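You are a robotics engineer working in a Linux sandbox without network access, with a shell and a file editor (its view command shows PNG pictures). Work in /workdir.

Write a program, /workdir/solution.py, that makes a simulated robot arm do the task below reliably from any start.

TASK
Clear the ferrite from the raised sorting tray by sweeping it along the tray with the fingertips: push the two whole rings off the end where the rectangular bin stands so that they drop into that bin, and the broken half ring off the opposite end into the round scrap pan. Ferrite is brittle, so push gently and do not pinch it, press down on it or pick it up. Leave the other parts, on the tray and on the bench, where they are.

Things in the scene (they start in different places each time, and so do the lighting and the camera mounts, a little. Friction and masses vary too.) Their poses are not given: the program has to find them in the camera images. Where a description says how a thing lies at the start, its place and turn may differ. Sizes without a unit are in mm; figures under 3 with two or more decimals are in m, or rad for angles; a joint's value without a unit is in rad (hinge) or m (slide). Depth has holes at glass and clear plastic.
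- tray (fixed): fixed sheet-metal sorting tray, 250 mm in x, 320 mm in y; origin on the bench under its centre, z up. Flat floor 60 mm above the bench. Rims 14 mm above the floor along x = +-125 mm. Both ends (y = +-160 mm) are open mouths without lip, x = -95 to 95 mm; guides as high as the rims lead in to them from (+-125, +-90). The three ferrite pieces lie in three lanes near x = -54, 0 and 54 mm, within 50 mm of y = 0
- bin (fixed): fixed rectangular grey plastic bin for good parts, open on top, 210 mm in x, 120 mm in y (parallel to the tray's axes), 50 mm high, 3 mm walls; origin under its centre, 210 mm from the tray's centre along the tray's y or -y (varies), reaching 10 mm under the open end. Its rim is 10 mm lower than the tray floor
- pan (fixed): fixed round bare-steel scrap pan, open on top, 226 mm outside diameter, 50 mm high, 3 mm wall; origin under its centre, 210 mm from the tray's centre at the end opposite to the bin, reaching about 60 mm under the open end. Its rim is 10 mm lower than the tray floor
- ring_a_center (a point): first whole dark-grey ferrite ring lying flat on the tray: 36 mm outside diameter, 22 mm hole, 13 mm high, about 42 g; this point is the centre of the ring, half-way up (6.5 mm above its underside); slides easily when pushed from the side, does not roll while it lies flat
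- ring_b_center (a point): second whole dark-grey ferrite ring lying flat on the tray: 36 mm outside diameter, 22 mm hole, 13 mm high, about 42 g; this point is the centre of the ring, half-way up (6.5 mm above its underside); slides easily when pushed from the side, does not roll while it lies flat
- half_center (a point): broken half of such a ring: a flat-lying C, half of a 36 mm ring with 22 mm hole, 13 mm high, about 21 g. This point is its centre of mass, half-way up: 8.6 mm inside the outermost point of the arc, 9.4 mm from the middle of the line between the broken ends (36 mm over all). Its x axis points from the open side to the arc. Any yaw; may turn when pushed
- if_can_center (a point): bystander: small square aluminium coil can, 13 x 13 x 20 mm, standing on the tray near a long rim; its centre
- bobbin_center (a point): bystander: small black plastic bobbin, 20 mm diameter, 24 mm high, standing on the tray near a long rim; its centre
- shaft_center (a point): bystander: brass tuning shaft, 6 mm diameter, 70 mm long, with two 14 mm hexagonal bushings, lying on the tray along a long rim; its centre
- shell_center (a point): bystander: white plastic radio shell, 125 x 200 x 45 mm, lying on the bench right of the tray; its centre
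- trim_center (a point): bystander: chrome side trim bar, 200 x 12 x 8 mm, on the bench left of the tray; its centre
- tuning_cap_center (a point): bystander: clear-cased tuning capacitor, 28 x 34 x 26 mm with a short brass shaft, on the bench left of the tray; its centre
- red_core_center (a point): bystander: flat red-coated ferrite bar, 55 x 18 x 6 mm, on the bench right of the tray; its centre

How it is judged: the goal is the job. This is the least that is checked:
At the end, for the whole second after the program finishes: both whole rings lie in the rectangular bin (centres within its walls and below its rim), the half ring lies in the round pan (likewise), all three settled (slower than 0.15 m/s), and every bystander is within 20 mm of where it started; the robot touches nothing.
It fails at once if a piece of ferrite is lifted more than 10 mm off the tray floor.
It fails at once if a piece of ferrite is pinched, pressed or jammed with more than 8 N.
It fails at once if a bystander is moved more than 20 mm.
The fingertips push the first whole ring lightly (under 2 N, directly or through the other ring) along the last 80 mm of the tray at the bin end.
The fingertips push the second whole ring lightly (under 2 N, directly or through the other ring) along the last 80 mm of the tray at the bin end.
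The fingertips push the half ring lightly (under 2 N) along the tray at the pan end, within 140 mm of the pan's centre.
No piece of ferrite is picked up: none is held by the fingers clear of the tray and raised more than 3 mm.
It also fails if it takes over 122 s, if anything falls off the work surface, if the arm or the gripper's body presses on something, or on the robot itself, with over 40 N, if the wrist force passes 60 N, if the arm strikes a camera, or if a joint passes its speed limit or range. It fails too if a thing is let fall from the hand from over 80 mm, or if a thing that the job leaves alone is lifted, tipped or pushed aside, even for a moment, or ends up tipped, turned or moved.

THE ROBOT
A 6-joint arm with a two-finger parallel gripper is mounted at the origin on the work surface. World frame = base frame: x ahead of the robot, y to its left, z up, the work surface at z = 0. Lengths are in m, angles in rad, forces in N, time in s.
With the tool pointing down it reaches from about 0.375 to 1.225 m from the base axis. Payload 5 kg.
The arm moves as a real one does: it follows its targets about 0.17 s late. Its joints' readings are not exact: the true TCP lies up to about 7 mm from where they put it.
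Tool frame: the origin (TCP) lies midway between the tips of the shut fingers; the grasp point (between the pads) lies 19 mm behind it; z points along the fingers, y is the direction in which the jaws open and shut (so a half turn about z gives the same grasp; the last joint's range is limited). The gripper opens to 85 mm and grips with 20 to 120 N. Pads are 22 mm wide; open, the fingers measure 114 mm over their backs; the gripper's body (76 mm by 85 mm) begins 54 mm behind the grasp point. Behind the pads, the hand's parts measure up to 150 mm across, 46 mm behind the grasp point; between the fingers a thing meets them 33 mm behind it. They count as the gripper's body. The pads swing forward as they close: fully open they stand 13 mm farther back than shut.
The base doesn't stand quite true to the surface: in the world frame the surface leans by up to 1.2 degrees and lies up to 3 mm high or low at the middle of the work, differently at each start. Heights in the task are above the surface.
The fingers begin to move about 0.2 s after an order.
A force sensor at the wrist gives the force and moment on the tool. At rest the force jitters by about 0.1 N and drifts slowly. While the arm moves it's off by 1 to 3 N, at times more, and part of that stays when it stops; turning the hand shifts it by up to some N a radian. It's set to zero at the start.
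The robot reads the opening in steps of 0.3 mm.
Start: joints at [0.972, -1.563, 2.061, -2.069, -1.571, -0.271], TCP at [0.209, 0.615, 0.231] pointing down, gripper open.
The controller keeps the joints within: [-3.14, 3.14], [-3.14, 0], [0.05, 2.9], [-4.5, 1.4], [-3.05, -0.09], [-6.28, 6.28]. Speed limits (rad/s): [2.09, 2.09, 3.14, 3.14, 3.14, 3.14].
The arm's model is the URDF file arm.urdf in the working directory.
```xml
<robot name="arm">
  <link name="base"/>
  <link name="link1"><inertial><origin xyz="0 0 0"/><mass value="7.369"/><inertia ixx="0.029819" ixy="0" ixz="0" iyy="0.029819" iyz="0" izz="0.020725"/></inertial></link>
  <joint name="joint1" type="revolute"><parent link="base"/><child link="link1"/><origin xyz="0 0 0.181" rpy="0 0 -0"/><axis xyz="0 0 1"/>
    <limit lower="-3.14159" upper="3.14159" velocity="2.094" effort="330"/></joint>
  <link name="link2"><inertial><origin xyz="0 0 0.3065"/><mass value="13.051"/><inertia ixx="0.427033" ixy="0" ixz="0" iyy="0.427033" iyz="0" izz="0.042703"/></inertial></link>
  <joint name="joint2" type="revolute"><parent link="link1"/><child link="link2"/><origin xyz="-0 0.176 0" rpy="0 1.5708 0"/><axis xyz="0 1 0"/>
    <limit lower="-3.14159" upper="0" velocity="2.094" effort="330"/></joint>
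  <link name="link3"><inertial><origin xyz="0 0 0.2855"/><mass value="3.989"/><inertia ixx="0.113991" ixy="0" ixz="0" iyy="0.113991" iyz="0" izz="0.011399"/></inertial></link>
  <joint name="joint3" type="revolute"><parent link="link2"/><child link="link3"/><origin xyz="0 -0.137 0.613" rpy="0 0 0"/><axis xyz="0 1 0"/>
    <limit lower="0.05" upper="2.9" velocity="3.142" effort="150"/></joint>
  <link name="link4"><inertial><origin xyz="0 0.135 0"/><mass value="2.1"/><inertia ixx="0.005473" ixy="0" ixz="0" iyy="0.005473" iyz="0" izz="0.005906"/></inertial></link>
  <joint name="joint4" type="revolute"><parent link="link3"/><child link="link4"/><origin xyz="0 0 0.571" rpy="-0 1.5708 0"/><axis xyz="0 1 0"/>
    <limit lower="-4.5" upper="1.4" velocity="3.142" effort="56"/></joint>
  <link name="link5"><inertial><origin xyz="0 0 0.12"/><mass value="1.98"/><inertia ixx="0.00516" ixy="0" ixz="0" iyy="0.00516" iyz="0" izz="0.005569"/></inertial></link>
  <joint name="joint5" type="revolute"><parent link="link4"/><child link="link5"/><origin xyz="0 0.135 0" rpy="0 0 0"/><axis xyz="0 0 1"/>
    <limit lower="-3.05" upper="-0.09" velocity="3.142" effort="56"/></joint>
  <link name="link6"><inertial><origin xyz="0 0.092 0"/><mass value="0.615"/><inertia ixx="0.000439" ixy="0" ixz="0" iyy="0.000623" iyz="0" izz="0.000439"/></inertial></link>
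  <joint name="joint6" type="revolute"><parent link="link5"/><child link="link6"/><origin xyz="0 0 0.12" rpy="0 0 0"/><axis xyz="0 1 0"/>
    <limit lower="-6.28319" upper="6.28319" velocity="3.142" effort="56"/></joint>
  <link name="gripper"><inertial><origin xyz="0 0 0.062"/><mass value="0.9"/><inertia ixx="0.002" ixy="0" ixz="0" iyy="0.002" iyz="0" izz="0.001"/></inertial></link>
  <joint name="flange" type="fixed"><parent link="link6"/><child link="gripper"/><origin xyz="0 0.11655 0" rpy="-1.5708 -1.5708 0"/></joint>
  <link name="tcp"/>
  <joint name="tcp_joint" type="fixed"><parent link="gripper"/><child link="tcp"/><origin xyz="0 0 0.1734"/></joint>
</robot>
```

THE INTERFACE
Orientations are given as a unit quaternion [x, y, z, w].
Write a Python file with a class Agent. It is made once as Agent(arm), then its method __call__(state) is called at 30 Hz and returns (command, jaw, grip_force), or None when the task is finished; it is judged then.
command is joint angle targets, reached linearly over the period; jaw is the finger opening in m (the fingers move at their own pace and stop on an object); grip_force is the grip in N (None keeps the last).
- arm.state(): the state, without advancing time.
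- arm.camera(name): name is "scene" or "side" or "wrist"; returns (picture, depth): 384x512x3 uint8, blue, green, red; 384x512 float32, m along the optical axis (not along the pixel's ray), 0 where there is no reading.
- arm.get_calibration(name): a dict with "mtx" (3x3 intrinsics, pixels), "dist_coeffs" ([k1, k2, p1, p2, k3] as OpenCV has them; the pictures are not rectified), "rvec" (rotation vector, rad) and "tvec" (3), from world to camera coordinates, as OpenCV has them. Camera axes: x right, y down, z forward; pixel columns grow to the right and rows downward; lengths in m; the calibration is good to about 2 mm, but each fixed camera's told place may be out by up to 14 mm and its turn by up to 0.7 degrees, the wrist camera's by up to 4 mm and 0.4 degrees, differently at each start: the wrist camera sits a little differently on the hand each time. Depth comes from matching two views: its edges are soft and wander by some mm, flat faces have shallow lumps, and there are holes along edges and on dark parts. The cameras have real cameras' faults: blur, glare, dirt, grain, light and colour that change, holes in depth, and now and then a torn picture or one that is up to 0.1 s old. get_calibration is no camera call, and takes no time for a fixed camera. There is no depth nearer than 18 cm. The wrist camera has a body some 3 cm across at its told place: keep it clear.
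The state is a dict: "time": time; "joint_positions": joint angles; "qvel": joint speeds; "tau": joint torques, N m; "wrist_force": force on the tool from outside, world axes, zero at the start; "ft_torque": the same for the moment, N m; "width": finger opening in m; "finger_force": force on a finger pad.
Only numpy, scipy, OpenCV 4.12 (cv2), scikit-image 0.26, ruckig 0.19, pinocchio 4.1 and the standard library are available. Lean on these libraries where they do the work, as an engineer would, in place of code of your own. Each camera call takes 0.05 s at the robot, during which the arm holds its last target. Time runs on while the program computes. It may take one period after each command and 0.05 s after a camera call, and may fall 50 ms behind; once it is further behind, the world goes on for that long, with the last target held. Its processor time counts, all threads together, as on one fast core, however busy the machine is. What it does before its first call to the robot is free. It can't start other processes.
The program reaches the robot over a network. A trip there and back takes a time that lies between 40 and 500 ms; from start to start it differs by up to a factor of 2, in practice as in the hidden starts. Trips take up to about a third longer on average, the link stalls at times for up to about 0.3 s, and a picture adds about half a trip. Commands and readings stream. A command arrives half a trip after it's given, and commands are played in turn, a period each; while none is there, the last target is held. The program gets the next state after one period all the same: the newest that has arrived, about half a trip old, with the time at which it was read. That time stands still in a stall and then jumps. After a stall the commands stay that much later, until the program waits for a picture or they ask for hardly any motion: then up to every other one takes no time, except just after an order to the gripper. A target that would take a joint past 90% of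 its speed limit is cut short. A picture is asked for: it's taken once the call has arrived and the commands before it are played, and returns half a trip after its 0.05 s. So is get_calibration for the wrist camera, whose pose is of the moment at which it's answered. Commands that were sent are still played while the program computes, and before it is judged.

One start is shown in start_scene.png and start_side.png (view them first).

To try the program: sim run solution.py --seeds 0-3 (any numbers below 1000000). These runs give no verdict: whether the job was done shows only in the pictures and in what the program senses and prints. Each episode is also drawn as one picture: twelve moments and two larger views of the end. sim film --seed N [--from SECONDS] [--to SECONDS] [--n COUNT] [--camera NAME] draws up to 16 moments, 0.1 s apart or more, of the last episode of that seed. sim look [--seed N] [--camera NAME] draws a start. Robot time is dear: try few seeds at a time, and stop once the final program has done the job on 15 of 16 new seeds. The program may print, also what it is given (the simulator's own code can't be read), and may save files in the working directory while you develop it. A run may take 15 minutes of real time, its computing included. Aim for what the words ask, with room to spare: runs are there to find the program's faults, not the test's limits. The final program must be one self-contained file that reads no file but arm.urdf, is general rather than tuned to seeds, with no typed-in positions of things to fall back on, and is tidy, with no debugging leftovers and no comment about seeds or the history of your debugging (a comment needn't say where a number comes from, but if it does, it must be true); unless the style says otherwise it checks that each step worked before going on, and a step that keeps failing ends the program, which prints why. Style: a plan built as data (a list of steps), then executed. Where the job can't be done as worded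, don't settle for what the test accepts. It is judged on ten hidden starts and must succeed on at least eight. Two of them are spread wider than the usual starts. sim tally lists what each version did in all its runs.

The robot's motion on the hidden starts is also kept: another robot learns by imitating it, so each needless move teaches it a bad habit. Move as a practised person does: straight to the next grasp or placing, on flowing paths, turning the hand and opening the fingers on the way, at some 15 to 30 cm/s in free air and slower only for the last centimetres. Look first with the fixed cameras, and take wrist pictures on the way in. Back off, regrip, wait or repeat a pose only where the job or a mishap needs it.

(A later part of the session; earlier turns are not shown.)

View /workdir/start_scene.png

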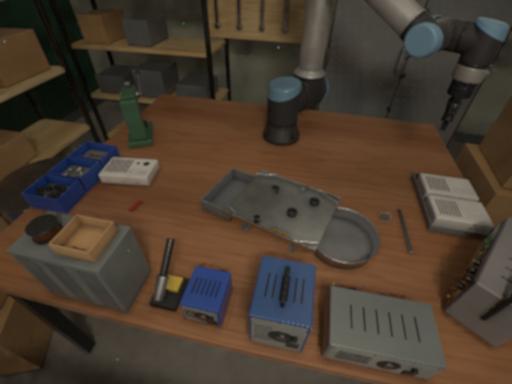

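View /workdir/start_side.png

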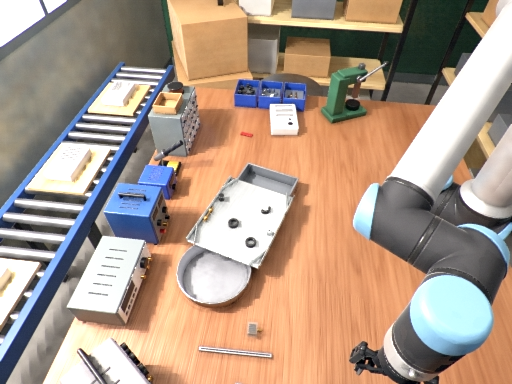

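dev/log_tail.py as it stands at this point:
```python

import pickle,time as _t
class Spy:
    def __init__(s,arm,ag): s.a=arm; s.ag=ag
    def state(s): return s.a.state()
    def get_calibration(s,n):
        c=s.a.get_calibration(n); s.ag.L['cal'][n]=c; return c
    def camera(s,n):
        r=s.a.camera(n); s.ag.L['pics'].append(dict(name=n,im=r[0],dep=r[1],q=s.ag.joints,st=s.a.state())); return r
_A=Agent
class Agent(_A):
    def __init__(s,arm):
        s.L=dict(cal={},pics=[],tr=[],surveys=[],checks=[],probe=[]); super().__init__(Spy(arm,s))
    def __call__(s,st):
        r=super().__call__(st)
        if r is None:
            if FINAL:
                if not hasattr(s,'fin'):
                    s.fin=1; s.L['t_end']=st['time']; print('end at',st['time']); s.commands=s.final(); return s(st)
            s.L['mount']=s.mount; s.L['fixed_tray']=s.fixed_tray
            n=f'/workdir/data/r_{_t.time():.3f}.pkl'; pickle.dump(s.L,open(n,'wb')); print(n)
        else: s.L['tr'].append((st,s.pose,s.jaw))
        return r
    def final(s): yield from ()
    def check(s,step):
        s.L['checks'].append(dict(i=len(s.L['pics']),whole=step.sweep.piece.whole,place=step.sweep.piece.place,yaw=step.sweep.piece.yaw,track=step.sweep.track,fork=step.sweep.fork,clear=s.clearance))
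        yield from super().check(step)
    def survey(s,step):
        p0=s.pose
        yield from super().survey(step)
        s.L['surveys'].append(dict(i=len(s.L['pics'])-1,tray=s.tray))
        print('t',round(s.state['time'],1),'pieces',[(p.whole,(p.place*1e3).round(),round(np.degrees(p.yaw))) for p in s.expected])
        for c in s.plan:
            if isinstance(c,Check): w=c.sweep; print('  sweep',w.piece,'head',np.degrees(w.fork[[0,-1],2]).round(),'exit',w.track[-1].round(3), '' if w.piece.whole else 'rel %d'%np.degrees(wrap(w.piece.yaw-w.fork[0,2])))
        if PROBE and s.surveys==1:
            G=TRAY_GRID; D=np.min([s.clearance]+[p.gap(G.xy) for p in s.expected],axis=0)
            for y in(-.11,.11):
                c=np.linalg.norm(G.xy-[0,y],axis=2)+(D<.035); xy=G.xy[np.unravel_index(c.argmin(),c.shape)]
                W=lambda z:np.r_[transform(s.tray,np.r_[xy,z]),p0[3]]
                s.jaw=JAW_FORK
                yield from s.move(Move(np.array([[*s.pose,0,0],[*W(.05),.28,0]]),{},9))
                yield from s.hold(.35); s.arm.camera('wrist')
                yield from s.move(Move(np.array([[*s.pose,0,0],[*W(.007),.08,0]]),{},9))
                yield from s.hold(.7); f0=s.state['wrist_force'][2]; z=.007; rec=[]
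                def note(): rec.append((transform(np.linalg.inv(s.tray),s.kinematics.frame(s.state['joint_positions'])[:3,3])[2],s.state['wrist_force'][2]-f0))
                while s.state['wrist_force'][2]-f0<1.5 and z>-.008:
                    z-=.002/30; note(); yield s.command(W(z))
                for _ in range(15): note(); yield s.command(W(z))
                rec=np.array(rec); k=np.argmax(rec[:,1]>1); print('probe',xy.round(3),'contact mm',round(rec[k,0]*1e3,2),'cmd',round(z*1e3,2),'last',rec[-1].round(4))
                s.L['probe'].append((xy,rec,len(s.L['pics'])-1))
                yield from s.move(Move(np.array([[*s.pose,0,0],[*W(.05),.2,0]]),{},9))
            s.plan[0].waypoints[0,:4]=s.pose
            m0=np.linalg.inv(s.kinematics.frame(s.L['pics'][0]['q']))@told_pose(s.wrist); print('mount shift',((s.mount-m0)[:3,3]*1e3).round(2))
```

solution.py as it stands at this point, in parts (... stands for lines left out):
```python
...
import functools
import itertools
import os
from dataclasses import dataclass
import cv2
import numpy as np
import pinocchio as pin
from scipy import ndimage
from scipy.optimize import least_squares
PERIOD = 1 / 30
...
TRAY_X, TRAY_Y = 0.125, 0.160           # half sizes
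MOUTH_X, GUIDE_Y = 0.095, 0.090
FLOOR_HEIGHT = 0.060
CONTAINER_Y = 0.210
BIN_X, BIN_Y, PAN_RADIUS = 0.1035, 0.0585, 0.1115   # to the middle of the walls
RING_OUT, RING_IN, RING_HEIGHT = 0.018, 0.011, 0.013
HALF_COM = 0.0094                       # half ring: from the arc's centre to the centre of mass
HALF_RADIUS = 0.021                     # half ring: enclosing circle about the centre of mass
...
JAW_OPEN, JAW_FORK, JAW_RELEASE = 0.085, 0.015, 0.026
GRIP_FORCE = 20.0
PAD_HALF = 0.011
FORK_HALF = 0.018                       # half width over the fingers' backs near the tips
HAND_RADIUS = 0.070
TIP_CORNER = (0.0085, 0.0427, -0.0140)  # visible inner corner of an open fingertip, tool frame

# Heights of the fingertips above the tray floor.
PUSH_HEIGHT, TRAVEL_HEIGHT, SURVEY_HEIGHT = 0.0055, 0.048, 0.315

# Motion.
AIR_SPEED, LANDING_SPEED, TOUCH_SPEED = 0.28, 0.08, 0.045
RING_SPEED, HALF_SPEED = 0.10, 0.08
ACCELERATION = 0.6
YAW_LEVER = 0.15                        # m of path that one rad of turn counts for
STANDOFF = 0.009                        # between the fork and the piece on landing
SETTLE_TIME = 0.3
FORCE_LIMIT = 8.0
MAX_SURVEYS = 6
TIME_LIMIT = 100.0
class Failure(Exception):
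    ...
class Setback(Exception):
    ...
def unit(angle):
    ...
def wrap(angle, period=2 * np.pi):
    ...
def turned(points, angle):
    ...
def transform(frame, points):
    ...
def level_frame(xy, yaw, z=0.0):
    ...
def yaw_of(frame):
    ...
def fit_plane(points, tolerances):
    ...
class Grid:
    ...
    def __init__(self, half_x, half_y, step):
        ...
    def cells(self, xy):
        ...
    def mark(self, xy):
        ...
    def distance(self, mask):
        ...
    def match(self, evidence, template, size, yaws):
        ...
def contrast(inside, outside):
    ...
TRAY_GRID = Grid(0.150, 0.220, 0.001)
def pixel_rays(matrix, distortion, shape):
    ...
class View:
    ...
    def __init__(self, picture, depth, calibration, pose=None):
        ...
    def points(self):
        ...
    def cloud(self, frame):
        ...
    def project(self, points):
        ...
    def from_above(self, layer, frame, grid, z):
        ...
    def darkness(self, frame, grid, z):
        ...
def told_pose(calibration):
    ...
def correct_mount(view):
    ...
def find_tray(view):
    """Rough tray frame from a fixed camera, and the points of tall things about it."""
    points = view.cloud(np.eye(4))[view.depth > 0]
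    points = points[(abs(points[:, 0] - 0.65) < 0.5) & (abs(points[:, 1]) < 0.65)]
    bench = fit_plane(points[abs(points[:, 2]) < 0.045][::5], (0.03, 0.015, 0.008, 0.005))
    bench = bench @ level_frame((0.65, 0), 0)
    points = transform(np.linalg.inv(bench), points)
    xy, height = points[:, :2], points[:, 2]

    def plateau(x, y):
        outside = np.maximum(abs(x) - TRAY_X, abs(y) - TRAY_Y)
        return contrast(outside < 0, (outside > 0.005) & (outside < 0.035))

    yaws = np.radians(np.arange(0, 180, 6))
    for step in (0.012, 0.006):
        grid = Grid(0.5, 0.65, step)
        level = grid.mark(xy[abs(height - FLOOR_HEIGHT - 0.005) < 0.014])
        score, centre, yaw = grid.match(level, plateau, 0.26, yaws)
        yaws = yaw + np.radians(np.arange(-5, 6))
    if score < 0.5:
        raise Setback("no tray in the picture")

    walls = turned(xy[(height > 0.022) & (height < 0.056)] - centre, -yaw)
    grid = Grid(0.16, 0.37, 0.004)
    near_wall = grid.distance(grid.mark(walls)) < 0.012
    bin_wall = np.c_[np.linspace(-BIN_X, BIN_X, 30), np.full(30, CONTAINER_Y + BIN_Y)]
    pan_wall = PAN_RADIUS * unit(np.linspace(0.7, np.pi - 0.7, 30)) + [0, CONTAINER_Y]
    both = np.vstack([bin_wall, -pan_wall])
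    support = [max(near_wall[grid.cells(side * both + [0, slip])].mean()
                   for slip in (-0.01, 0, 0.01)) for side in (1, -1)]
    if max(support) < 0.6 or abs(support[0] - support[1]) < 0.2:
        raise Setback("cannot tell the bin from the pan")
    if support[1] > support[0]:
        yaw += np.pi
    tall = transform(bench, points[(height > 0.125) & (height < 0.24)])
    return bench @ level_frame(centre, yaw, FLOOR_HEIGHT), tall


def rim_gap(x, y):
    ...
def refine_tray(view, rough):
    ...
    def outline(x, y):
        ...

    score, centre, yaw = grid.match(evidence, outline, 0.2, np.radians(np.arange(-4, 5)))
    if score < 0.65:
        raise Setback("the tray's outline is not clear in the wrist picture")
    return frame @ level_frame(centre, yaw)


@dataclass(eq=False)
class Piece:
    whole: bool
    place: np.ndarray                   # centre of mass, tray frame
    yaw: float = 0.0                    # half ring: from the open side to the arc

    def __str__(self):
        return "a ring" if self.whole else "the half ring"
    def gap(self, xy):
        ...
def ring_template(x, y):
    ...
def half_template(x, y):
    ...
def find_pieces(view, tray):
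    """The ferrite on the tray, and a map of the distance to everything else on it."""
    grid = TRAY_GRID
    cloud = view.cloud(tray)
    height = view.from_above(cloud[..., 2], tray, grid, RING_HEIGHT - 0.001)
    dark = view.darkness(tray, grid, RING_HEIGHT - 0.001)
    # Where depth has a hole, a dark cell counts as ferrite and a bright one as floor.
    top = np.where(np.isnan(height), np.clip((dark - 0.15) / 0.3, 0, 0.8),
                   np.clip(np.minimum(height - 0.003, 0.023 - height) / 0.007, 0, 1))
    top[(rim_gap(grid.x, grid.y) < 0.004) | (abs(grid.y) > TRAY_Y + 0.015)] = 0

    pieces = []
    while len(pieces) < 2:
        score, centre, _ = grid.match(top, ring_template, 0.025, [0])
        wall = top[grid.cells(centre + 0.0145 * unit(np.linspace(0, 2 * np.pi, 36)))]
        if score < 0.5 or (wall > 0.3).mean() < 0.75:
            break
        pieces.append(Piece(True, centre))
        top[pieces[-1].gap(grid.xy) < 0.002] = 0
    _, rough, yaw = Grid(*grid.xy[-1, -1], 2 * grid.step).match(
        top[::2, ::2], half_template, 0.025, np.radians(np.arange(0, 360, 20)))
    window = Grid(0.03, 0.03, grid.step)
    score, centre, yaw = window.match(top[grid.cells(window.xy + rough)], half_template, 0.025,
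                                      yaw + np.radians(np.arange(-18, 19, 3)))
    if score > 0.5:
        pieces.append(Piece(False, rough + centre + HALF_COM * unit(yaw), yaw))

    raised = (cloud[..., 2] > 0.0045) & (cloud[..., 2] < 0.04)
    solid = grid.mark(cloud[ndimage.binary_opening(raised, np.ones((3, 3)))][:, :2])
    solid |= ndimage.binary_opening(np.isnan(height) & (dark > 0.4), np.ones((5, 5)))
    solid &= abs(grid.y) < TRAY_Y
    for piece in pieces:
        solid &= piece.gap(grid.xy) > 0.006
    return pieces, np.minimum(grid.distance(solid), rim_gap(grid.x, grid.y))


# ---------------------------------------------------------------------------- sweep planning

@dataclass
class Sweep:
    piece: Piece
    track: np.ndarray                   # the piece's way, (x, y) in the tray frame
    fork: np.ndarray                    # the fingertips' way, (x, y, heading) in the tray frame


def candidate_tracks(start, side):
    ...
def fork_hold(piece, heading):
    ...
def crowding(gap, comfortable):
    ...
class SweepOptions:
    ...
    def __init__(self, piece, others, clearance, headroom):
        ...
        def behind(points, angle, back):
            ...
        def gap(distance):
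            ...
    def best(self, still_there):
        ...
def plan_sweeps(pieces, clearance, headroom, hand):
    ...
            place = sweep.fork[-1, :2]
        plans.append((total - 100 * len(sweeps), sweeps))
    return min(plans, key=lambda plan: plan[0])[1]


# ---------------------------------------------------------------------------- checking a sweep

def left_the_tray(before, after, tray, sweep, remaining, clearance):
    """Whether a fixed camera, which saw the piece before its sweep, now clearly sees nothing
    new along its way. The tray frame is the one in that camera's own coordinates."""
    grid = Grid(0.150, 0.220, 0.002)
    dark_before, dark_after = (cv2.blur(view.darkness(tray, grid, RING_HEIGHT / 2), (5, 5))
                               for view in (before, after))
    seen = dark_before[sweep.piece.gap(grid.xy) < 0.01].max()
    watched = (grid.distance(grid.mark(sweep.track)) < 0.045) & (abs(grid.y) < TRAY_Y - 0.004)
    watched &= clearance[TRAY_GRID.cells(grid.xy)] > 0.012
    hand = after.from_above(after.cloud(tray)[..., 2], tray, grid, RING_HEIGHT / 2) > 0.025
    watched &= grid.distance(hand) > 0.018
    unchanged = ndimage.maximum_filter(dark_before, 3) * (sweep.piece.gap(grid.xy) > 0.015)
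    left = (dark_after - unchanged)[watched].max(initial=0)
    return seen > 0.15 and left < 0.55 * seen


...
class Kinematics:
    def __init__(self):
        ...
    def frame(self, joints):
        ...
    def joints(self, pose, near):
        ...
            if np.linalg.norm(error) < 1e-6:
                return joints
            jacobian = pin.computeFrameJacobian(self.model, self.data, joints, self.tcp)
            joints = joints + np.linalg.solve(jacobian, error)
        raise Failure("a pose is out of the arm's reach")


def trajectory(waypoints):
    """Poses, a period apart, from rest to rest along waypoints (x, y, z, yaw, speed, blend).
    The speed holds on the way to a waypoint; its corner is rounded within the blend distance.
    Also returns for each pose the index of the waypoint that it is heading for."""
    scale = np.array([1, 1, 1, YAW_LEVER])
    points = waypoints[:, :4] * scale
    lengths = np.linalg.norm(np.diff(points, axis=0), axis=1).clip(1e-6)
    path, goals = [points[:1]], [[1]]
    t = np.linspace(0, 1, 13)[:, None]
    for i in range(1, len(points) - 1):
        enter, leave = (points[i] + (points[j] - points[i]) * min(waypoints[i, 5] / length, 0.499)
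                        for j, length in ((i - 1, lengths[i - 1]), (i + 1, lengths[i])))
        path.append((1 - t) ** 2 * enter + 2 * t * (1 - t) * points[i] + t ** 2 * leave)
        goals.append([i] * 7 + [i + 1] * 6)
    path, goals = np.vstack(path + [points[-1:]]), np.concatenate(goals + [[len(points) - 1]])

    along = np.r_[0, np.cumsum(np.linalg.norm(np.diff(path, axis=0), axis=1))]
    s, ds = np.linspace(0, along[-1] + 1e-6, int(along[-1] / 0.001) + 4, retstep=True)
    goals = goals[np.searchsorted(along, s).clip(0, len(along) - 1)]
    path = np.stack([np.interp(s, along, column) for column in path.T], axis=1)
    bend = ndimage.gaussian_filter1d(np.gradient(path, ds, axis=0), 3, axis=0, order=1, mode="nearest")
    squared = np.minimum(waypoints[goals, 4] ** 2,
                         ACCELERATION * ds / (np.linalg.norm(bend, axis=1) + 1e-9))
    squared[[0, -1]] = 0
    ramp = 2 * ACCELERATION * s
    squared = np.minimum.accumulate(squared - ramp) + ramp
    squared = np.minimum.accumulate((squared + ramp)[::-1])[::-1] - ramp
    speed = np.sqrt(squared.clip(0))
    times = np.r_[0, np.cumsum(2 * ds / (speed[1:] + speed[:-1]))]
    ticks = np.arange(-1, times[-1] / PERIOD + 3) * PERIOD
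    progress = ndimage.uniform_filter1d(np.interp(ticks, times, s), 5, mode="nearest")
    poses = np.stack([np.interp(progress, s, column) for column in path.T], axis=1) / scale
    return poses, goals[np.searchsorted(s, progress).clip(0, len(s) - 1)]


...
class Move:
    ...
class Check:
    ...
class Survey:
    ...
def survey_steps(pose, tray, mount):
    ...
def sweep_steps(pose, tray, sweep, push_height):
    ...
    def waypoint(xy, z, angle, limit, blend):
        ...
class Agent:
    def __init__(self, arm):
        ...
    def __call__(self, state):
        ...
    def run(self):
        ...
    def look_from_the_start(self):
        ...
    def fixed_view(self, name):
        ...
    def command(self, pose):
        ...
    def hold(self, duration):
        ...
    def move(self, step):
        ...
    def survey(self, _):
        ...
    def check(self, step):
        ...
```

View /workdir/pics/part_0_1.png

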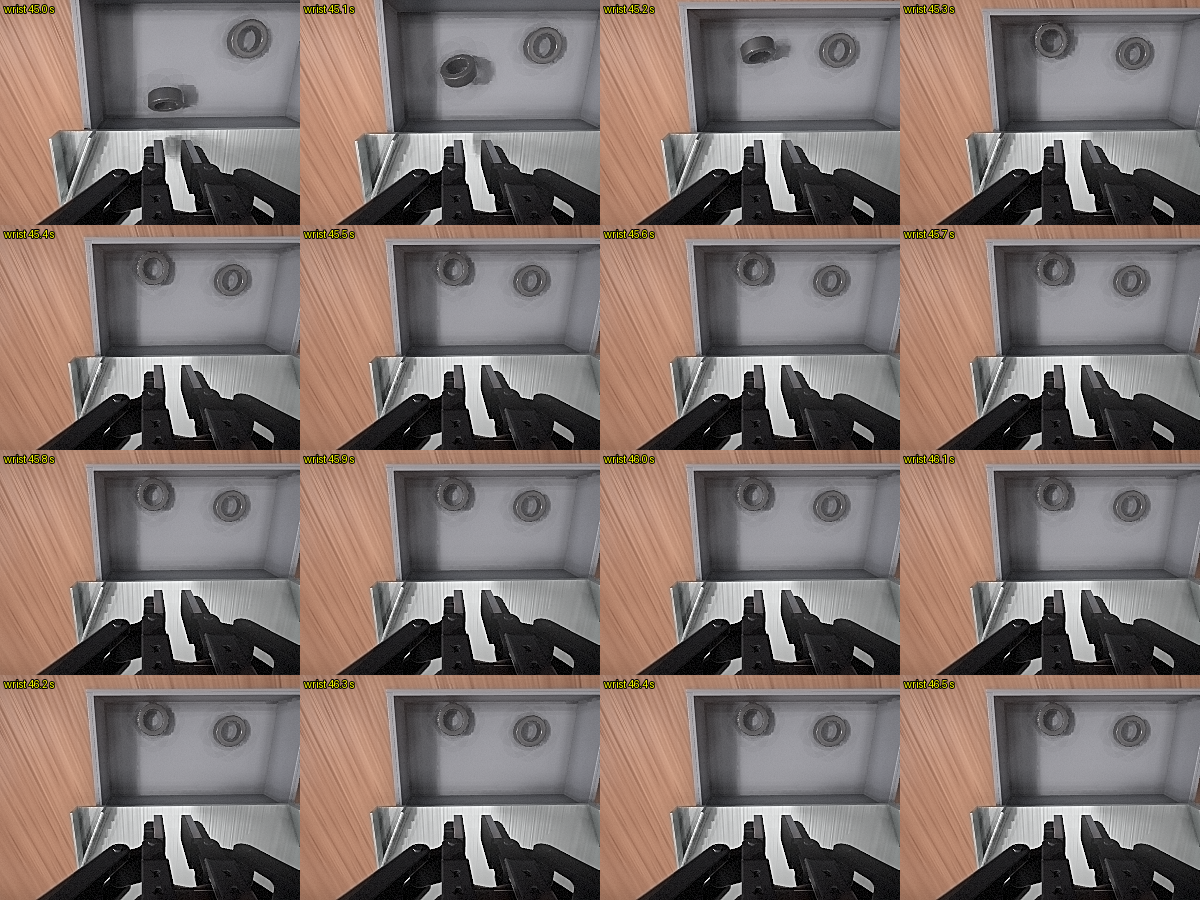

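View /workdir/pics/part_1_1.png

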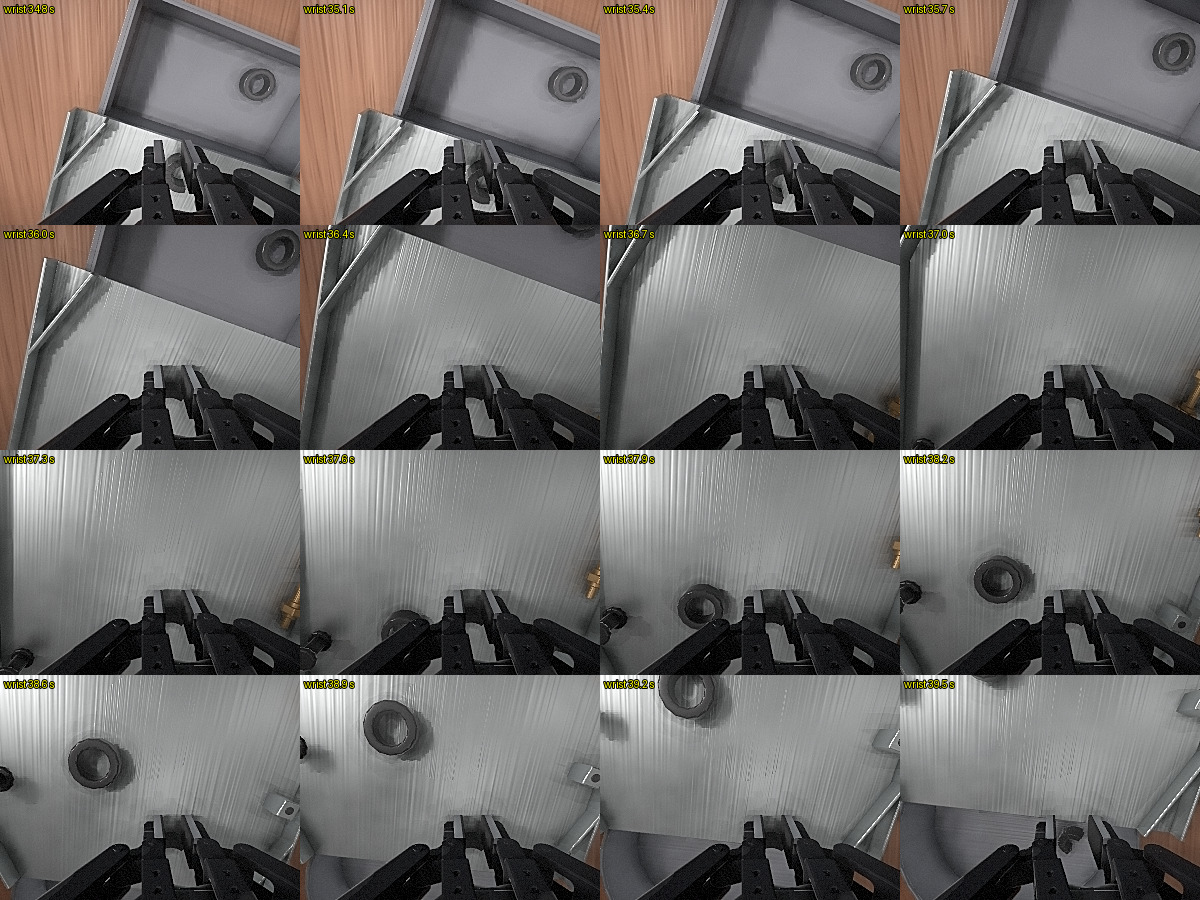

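```bash
cd /workdir/dev; cat > t5.py <<'E'
import sys; sys.path.insert(0,'/workdir')
from solution import *
import glob,pickle,time
K=Kinematics(); rows=[]
for f in sorted(glob.glob('../data/r_*')):
    L=pickle.load(open(f,'rb')); tr=L['tr']
    ff=np.array([x[0]['finger_force'] for x in tr]); w=np.array([x[0]['width'] for x in tr]); print(ff.max(),np.unique(w[-450:].round(4)))
    p=L['pics'][L['surveys'][0]['i']]; T=L['fixed_tray']
    g=Grid(.15,.192,.001); row=[p['im'],cv2.applyColorMap(np.clip((p['dep']-.4)*1200,0,255).astype(np.uint8),cv2.COLORMAP_TURBO)]
    for i in [0]+[c['i'] for c in L['checks']]:
        p=L['pics'][i]; v=View(p['im'],p['dep'],L['cal'][p['name']])
        row.append(np.dstack([v.from_above(p['im'][...,k],T,g,.006) for k in range(3)])[:384].astype(np.uint8))
    rows.append(np.hstack(row))
cv2.imwrite('../pics/v.png',np.vstack(rows))
E
python3 t5.py
```

View /workdir/pics/v.png

```text
23.773181531578302 [0.015  0.0153 0.0163 0.0166 0.021  0.0212 0.0251 0.0259]
25.562170911580324 [0.015  0.0153 0.0174 0.0176 0.022  0.0225 0.0246 0.0259]
```

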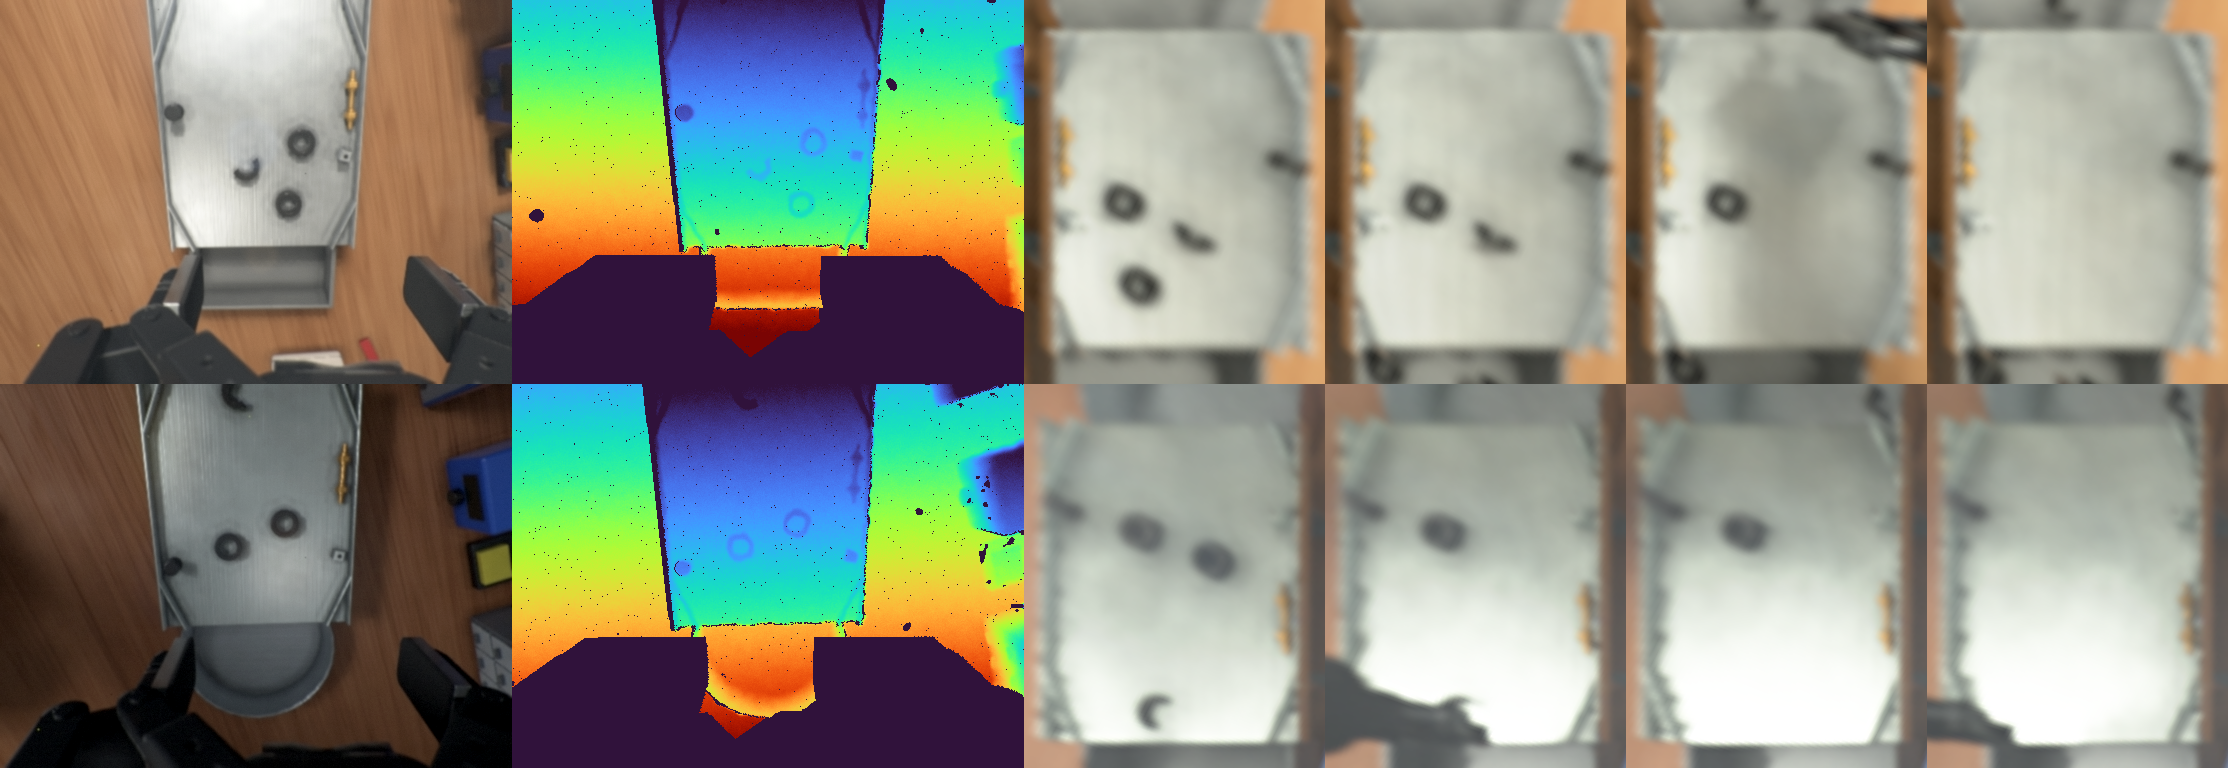

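```bash
cd /workdir; python3 - <<'E'
s=open('solution.py').read()
a=s.index("@dataclass\nclass Move:")
s=s[:a]+'''# ---------------------------------------------------------------------------- the plan's steps

@dataclass
class Move:
    """Go through waypoints (x, y, z, yaw, speed, blend) in the tray frame. jaws maps a
    waypoint's index to the opening that is ordered on the way to it. On the way to the
    waypoint guard_from and later ones, unexpected contact ends the move."""
    waypoints: list
    jaws: dict
    guard_from: float = np.inf


@dataclass
class Survey:
    """Take a wrist picture of the tray, and add the steps for what lies on it to the plan."""


@dataclass
class Level:
    """Take a close wrist picture for the exact height of the floor."""


@dataclass
class Check:
    """Make sure that the swept piece has left the tray."""
    sweep: Sweep


def survey_steps(pose, facing):
    """Go from the pose to where the wrist camera sees the whole tray past the open fingers."""
    waypoints = [[*(SURVEY_SHIFT * [np.sin(facing), 0]), SURVEY_HEIGHT, facing, AIR_SPEED, 0]]
    jaws = {0: JAW_OPEN}
    if pose[2] < TRAVEL_HEIGHT - 0.015:
        waypoints.insert(0, [*pose[:2], 1.5 * TRAVEL_HEIGHT, pose[3], AIR_SPEED, 0.03])
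        jaws = {0: JAW_RELEASE, 1: JAW_OPEN}
    return [Move(waypoints, jaws), Survey()]


def fork_yaws(sweep, facing):
    """The fork pushes with either side, so the hand keeps facing the same end of the tray."""
    heading = sweep.fork[:, 2]
    return heading - heading[-1] + facing + wrap(heading[-1] - facing, np.pi)


def level_steps(sweep, facing):
    """Come down towards the first sweep's start, as far as the camera stays above the floor."""
    x, y = sweep.fork[0, :2]
    ahead = np.sign(np.sin(facing))
    place = x, ahead * min(ahead * y, 0.085)
    waypoint = [*place, APPROACH_HEIGHT, fork_yaws(sweep, facing)[0], AIR_SPEED, 0]
    return [Move([waypoint], {0: JAW_FORK}), Level()]


def sweep_steps(sweep, facing):
    """Come down behind the piece, push it over the edge, and rise."""
    places, yaws = sweep.fork[:, :2], fork_yaws(sweep, facing)
    travelled = np.r_[0, np.cumsum(np.linalg.norm(np.diff(places, axis=0), axis=1))]
    speeds = np.where(travelled < travelled[1] + 0.004, TOUCH_SPEED,
                      RING_SPEED if sweep.piece.whole else HALF_SPEED)
    waypoints = [[*places[0], APPROACH_HEIGHT, yaws[0], AIR_SPEED, 0.03],
                 [*places[0], PUSH_HEIGHT, yaws[0], LANDING_SPEED, 0.004]]
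    waypoints += [[*place, PUSH_HEIGHT, yaw, speed, 0.01]
                  for place, yaw, speed in zip(places[1:], yaws[1:], speeds[1:])]
    jaws = {0: JAW_FORK}
    if not sweep.piece.whole:
        jaws[len(waypoints) - 1] = JAW_RELEASE      # frees a horn that is between the fingers
    away = places[-1] + 0.012 * unit(sweep.fork[-1, 2])
    waypoints.append([*away, TRAVEL_HEIGHT, yaws[-1], AIR_SPEED, 0])
    return [Move(waypoints, jaws, guard_from=1), Check(sweep)]


# ---------------------------------------------------------------------------- execution

class Agent:
    def __init__(self, arm):
        self.kinematics = Kinematics()
        self.arm = arm
        self.state = arm.state()
        self.joints = np.array(self.state["joint_positions"], float)
        frame = self.kinematics.frame(self.joints)
        self.pose = np.r_[frame[:3, 3], yaw_of(frame)]
        self.jaw = JAW_OPEN
        self.plan = []
        self.surveys = 0
        self.started = False            # whether any piece may have been moved yet
        self.extra_height = 0.0         # added to the floor's height after a contact
        self.commands = self.run()

    def __call__(self, state):
        self.state = state
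        try:
            return next(self.commands, None)
        except Failure as failure:
            print(f"Stopped: {failure}.")
            return None

    def run(self):
        self.find_tray_from_afar()
        self.find_wrist_camera()
        self.facing = np.copysign(np.pi / 2, self.pose_on_tray()[3])
        actions = {Move: self.move, Survey: self.survey, Level: self.level, Check: self.check}
        self.plan = survey_steps(self.pose_on_tray(), self.facing)
        while self.plan:
            step = self.plan.pop(0)
            try:
                yield from actions[type(step)](step)
            except Setback as setback:
                if self.surveys >= MAX_SURVEYS or self.state["time"] > TIME_LIMIT:
                    raise Failure(f"{setback}, and there are no tries left") from None
                print(f"Looking again: {setback}.")
                self.plan = survey_steps(self.pose_on_tray(), self.facing)
        print("Done: no ferrite is left on the tray.")

    def find_tray_from_afar(self):
        for name in ("scene", "side", "scene", "side"):
            self.fixed_camera, self.first_view = name, self.fixed_view(name)
            try:
                self.fixed_tray, self.headroom = find_tray(self.first_view)
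                self.tray = self.fixed_tray
                return
            except Setback as setback:
                print(f"The {name} camera: {setback}.")
        raise Failure("the fixed cameras do not show the tray with its bin and pan")

    def find_wrist_camera(self):
        self.wrist = self.arm.get_calibration("wrist")
        self.mount = np.linalg.inv(self.kinematics.frame(self.joints)) @ told_pose(self.wrist)
        for _ in range(3):
            try:
                self.mount = correct_mount(View(*self.arm.camera("wrist"), self.wrist, self.mount))
                return
            except Setback as setback:
                print(f"The wrist camera: {setback}.")
        print("Going on with the wrist camera's place as told.")

    def fixed_view(self, name):
        return View(*self.arm.camera(name), self.arm.get_calibration(name))

    def wrist_view(self):
        pose = self.kinematics.frame(self.joints) @ self.mount
        return View(*self.arm.camera("wrist"), self.wrist, pose)

    def pose_on_tray(self):
        return np.r_[transform(np.linalg.inv(self.tray), self.pose[:3]),
                     wrap(self.pose[3] - yaw_of(self.tray))]

    def command(self, pose):
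        self.pose = pose
        self.joints = self.kinematics.joints(pose, self.joints)
        return self.joints, self.jaw, GRIP_FORCE

    def hold(self, duration):
        for _ in range(round(duration / PERIOD)):
            yield self.command(self.pose)

    def move(self, step):
        waypoints = np.array(step.waypoints, float)
        waypoints[:, :3] = transform(self.tray, waypoints[:, :3] + [0, 0, self.extra_height])
        waypoints[:, 3] = self.pose[3] + wrap(waypoints[:, 3] + yaw_of(self.tray) - self.pose[3])
        jaws, baseline = dict(step.jaws), None
        for pose, goal in zip(*trajectory(self.pose, waypoints)):
            for index in [i for i in jaws if i <= goal]:
                self.jaw = jaws.pop(index)
            if goal >= step.guard_from:
                force = np.asarray(self.state["wrist_force"])
                baseline = force if baseline is None else baseline
                if np.linalg.norm(force - baseline) > FORCE_LIMIT:
                    self.extra_height = 0.002
                    raise Setback("the fingers met something solid")
            yield self.command(pose)

    def survey(self, _):
        self.surveys += 1
        yield from self.hold(SETTLE_TIME)
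        view = self.wrist_view()
        self.tray = refine_tray(view, self.tray)
        pieces, self.clearance = find_pieces(view, self.tray)
        if not self.started and len(pieces) < 3:
            raise Setback(f"only {len(pieces)} of the 3 pieces are to be seen")
        if not pieces:
            return
        sweeps = plan_sweeps(pieces, self.clearance, self.headroom, self.pose_on_tray()[:2])
        if not sweeps:
            raise Setback("there is no room to get behind any piece")
        self.plan += level_steps(sweeps[0], self.facing)
        for sweep in sweeps:
            self.plan += sweep_steps(sweep, self.facing)
        if len(sweeps) < len(pieces):
            self.plan += survey_steps(self.plan[-2].waypoints[-1], self.facing)

    def level(self, _):
        yield from self.hold(SETTLE_TIME)
        self.tray = level_tray(self.wrist_view(), self.tray)
        if abs(self.arm.state()["width"] - JAW_FORK) > 0.003:
            raise Setback("the fingers have not closed to a fork")
        self.started = True

    def check(self, step):
        yield from self.hold(0.1)
        view = self.fixed_view(self.fixed_camera)
        if not left_the_tray(self.first_view, view, self.fixed_tray, step.sweep, self.clearance):
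            raise Setback(f"it is not clear that {step.sweep.piece} has left the tray")
'''
s=s.replace("sweep, remaining, clearance","sweep, clearance")
s=s.replace('''def trajectory(waypoints):
    """Poses, a period apart, from rest to rest along waypoints (x, y, z, yaw, speed, blend).''','''def trajectory(start, waypoints):
    """Poses, a period apart, from rest to rest through waypoints (x, y, z, yaw, speed, blend).''')
s=s.replace('''    scale = np.array([1, 1, 1, YAW_LEVER])
''','''    waypoints = np.vstack([np.r_[start, 0, 0], waypoints])
    scale = np.array([1, 1, 1, YAW_LEVER])
''').replace("return poses, goals[np.searchsorted(s, progress).clip(0, len(s) - 1)]","return poses, goals[np.searchsorted(s, progress).clip(0, len(s) - 1)] - 1")
s=s.replace('''PUSH_HEIGHT, TRAVEL_HEIGHT, SURVEY_HEIGHT = 0.0055, 0.048, 0.315
''','''PUSH_HEIGHT, TRAVEL_HEIGHT, APPROACH_HEIGHT, SURVEY_HEIGHT = 0.005, 0.048, 0.056, 0.33
''')
s=s.replace("(SURVEY_SHIFT * [np.sin(facing), 0])","(0.0195 * unit(facing - np.pi / 2))")
s=s.replace("waypoints = [[*(0.0195 * unit(facing - np.pi / 2)), SURVEY_HEIGHT","waypoints = [[0, 0, SURVEY_HEIGHT")
s=s.replace('''    """Rough tray frame from a fixed camera, and the points of tall things about it."""''','''    """Rough tray frame from a fixed camera, and a map of the distance to tall things about it."""''')
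s=s.replace('''    tall = transform(bench, points[(height > 0.125) & (height < 0.24)])
    return bench @ level_frame(centre, yaw, FLOOR_HEIGHT), tall
''','''    grid = Grid(0.30, 0.35, 0.005)
    tall = grid.mark(turned(xy[(height > 0.125) & (height < 0.24)] - centre, -yaw))
    headroom = grid.distance(tall)[grid.cells(TRAY_GRID.xy)]
    return bench @ level_frame(centre, yaw, FLOOR_HEIGHT), headroom
''')
s=s.replace('''@dataclass(eq=False)
class Piece:''','''def level_tray(view, tray):
    """The surveyed tray frame, raised or lowered according to a close view of its floor."""
    cloud = view.cloud(tray)
    heights = cloud[(abs(cloud) < [MOUTH_X + 0.02, TRAY_Y - 0.005, 0.012]).all(axis=2)][:, 2]
    if len(heights) < 2000:
        raise Setback("too little of the floor shows in the close picture")
    rise = np.median(heights[abs(heights - np.median(heights)) < 0.003])
    if abs(rise) > 0.005:
        raise Setback("the two wrist pictures disagree about the floor's height")
    # Depth errors grow with the range, so some of the survey's error is left in the close view.
    return tray @ level_frame((0, 0), 0, 1.5 * rise)


@dataclass(eq=False)
class Piece:''')
s=s.replace('''    top[(rim_gap(grid.x, grid.y) < 0.004) | (abs(grid.y) > TRAY_Y + 0.015)] = 0
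''','''    fingers = cv2.morphologyEx((np.isnan(height) & (dark > 0.3)).astype(np.uint8), cv2.MORPH_OPEN,
                               np.ones((15, 15), np.uint8)) > 0
    top[(rim_gap(grid.x, grid.y) < 0.004) | (abs(grid.y) > TRAY_Y + 0.015)] = 0
''') if False else s
s=s.replace("    top[(rim_gap(grid.x, grid.y) < 0.004) | (abs(grid.y) > TRAY_Y + 0.015)] = 0\n","""    beyond = abs(grid.y) > TRAY_Y
    top[(rim_gap(grid.x, grid.y) < 0.004) | (beyond & np.isnan(height))] = 0
""").replace("    solid &= abs(grid.y) < TRAY_Y\n","    solid &= ~beyond\n")
open('solution.py','w').write(s)

t=open('dev/log_tail.py').read()
t=t[:t.index("    def survey(s,step):")]+'''    def level(s,step):
        z=s.tray[2,3]; yield from super().level(step); print('  level',round((s.tray[2,3]-z)*1e3,2)); s.L['tray']=s.tray
    def survey(s,step):
        s.L['surveys'].append(dict(i=len(s.L['pics']),rough=s.tray))
        yield from super().survey(step)
        s.L['surveys'][-1]['tray']=s.tray
        for c in s.plan:
            if isinstance(c,Check): w=c.sweep; print('  sweep',w.piece,(w.piece.place*1e3).round(),'head',np.degrees(w.fork[[0,-1],2]).round(),'exit',w.track[-1].round(3), '' if w.piece.whole else 'rel %d'%np.degrees(wrap(w.piece.yaw-w.fork[0,2])))
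'''
open('dev/log_tail.py','w').write(t)
E
cd dev; cat > plantest.py <<'E'
import sys; sys.path.insert(0,'/workdir')
from solution import *
import time
rng=np.random.default_rng(int(sys.argv[1])); G=TRAY_GRID; dmin=float(sys.argv[2]); ims=[]; stats=[]
def gaps(w,dist):
    out=np.array(list(itertools.product((-PAD_HALF,0,PAD_HALF),(-.015,0,.015))))
    f=dist[G.cells(w.fork[:,None,:2]+turned(out,w.fork[:,2:]))].min()
    o=dist[G.cells(w.track)]; r=.018 if w.piece.whole else .02
    return min(f,o[3:].min()-r)
for n in range(200):
    by=np.array([[-110,rng.uniform(-70,70)],[110,rng.uniform(-70,-20)],[110,20],[110,45],[110,70]])*1e-3
    while 1:
        P=rng.uniform(-1,1,(3,2))*[.083,.132]
        if min(np.linalg.norm(P[i]-P[j]) for i,j in((0,1),(0,2),(1,2)))>dmin and np.linalg.norm(P[:,None]-by,axis=2).min()>.04 and rim_gap(*P.T).min()>.03: break
    ps=[Piece(True,P[0]),Piece(True,P[1]),Piece(False,P[2],rng.uniform(0,6.28))]
    cl=np.minimum(rim_gap(G.x,G.y),(np.linalg.norm(G.xy[...,None,:]-by,axis=-1).min(-1)-.011).clip(0))
    S=plan_sweeps(ps,cl,cl*0+1,np.zeros(2))
    gs=min([gaps(w,cl) for w in S]+[1]); gp=min([gaps(w,o.piece.gap(G.xy)) for i,w in enumerate(S) for o in S[i+1:]]+[1])
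    rel=[abs(np.degrees(wrap(w.piece.yaw-w.fork[0,2]))) for w in S if not w.piece.whole]+[0]
    bend=max([abs(np.degrees(w.fork[0,2]-w.fork[-1,2])) for w in S]+[0])
    im=np.dstack([(cl>0)*200]*3).astype(np.uint8); px=lambda p:np.rint(p*1e3+G.centre).astype(np.int32)
    for p in ps: im[p.gap(G.xy)<0]=(0,0,0) if p.whole else (0,0,160)
    for i,w in enumerate(S):
        c=[(255,0,0),(0,140,0),(0,120,255)][i]; cv2.polylines(im,[px(w.track)],False,c,2)
        for f in w.fork[[0,10,20,-1]]: cv2.polylines(im,[px(f[:2]+turned(np.array([[1,1],[1,-1],[-1,-1],[-1,1]])*[.011,.015],f[2]))],True,c,1)
    stats.append((len(S),gs*1e3,gp*1e3,rel[0],bend)); ims.append(im)
s=np.array(stats); print('incomplete',(s[:,0]<3).sum()); print(np.percentile(s[:,1:],[0,1,5,10,25,50,90,100],axis=0).round(1))
o=np.argsort(np.minimum(s[:,1],s[:,2])+100*s[:,0]); o=np.r_[o[:12],rng.choice(200,6)]
cv2.imwrite('../pics/v.png',np.vstack([np.hstack([ims[i] for i in o[k:k+6]]) for k in(0,6,12)]))
E
python3 plantest.py 0 0.05
```

View /workdir/pics/v.png

```text
incomplete 1
[[  0.    7.7   0.    0. ]
 [  1.6  11.2   3.7   0. ]
 [  8.3  12.7  36.6   0. ]
 [ 10.6  13.4  46.7   0. ]
 [ 14.   14.9  51.4   1.8]
 [ 19.3  17.8  95.9  17. ]
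 [ 30.6  34.6 161.1  47. ]
 [ 37.1  80.3 178.7  86. ]]
```

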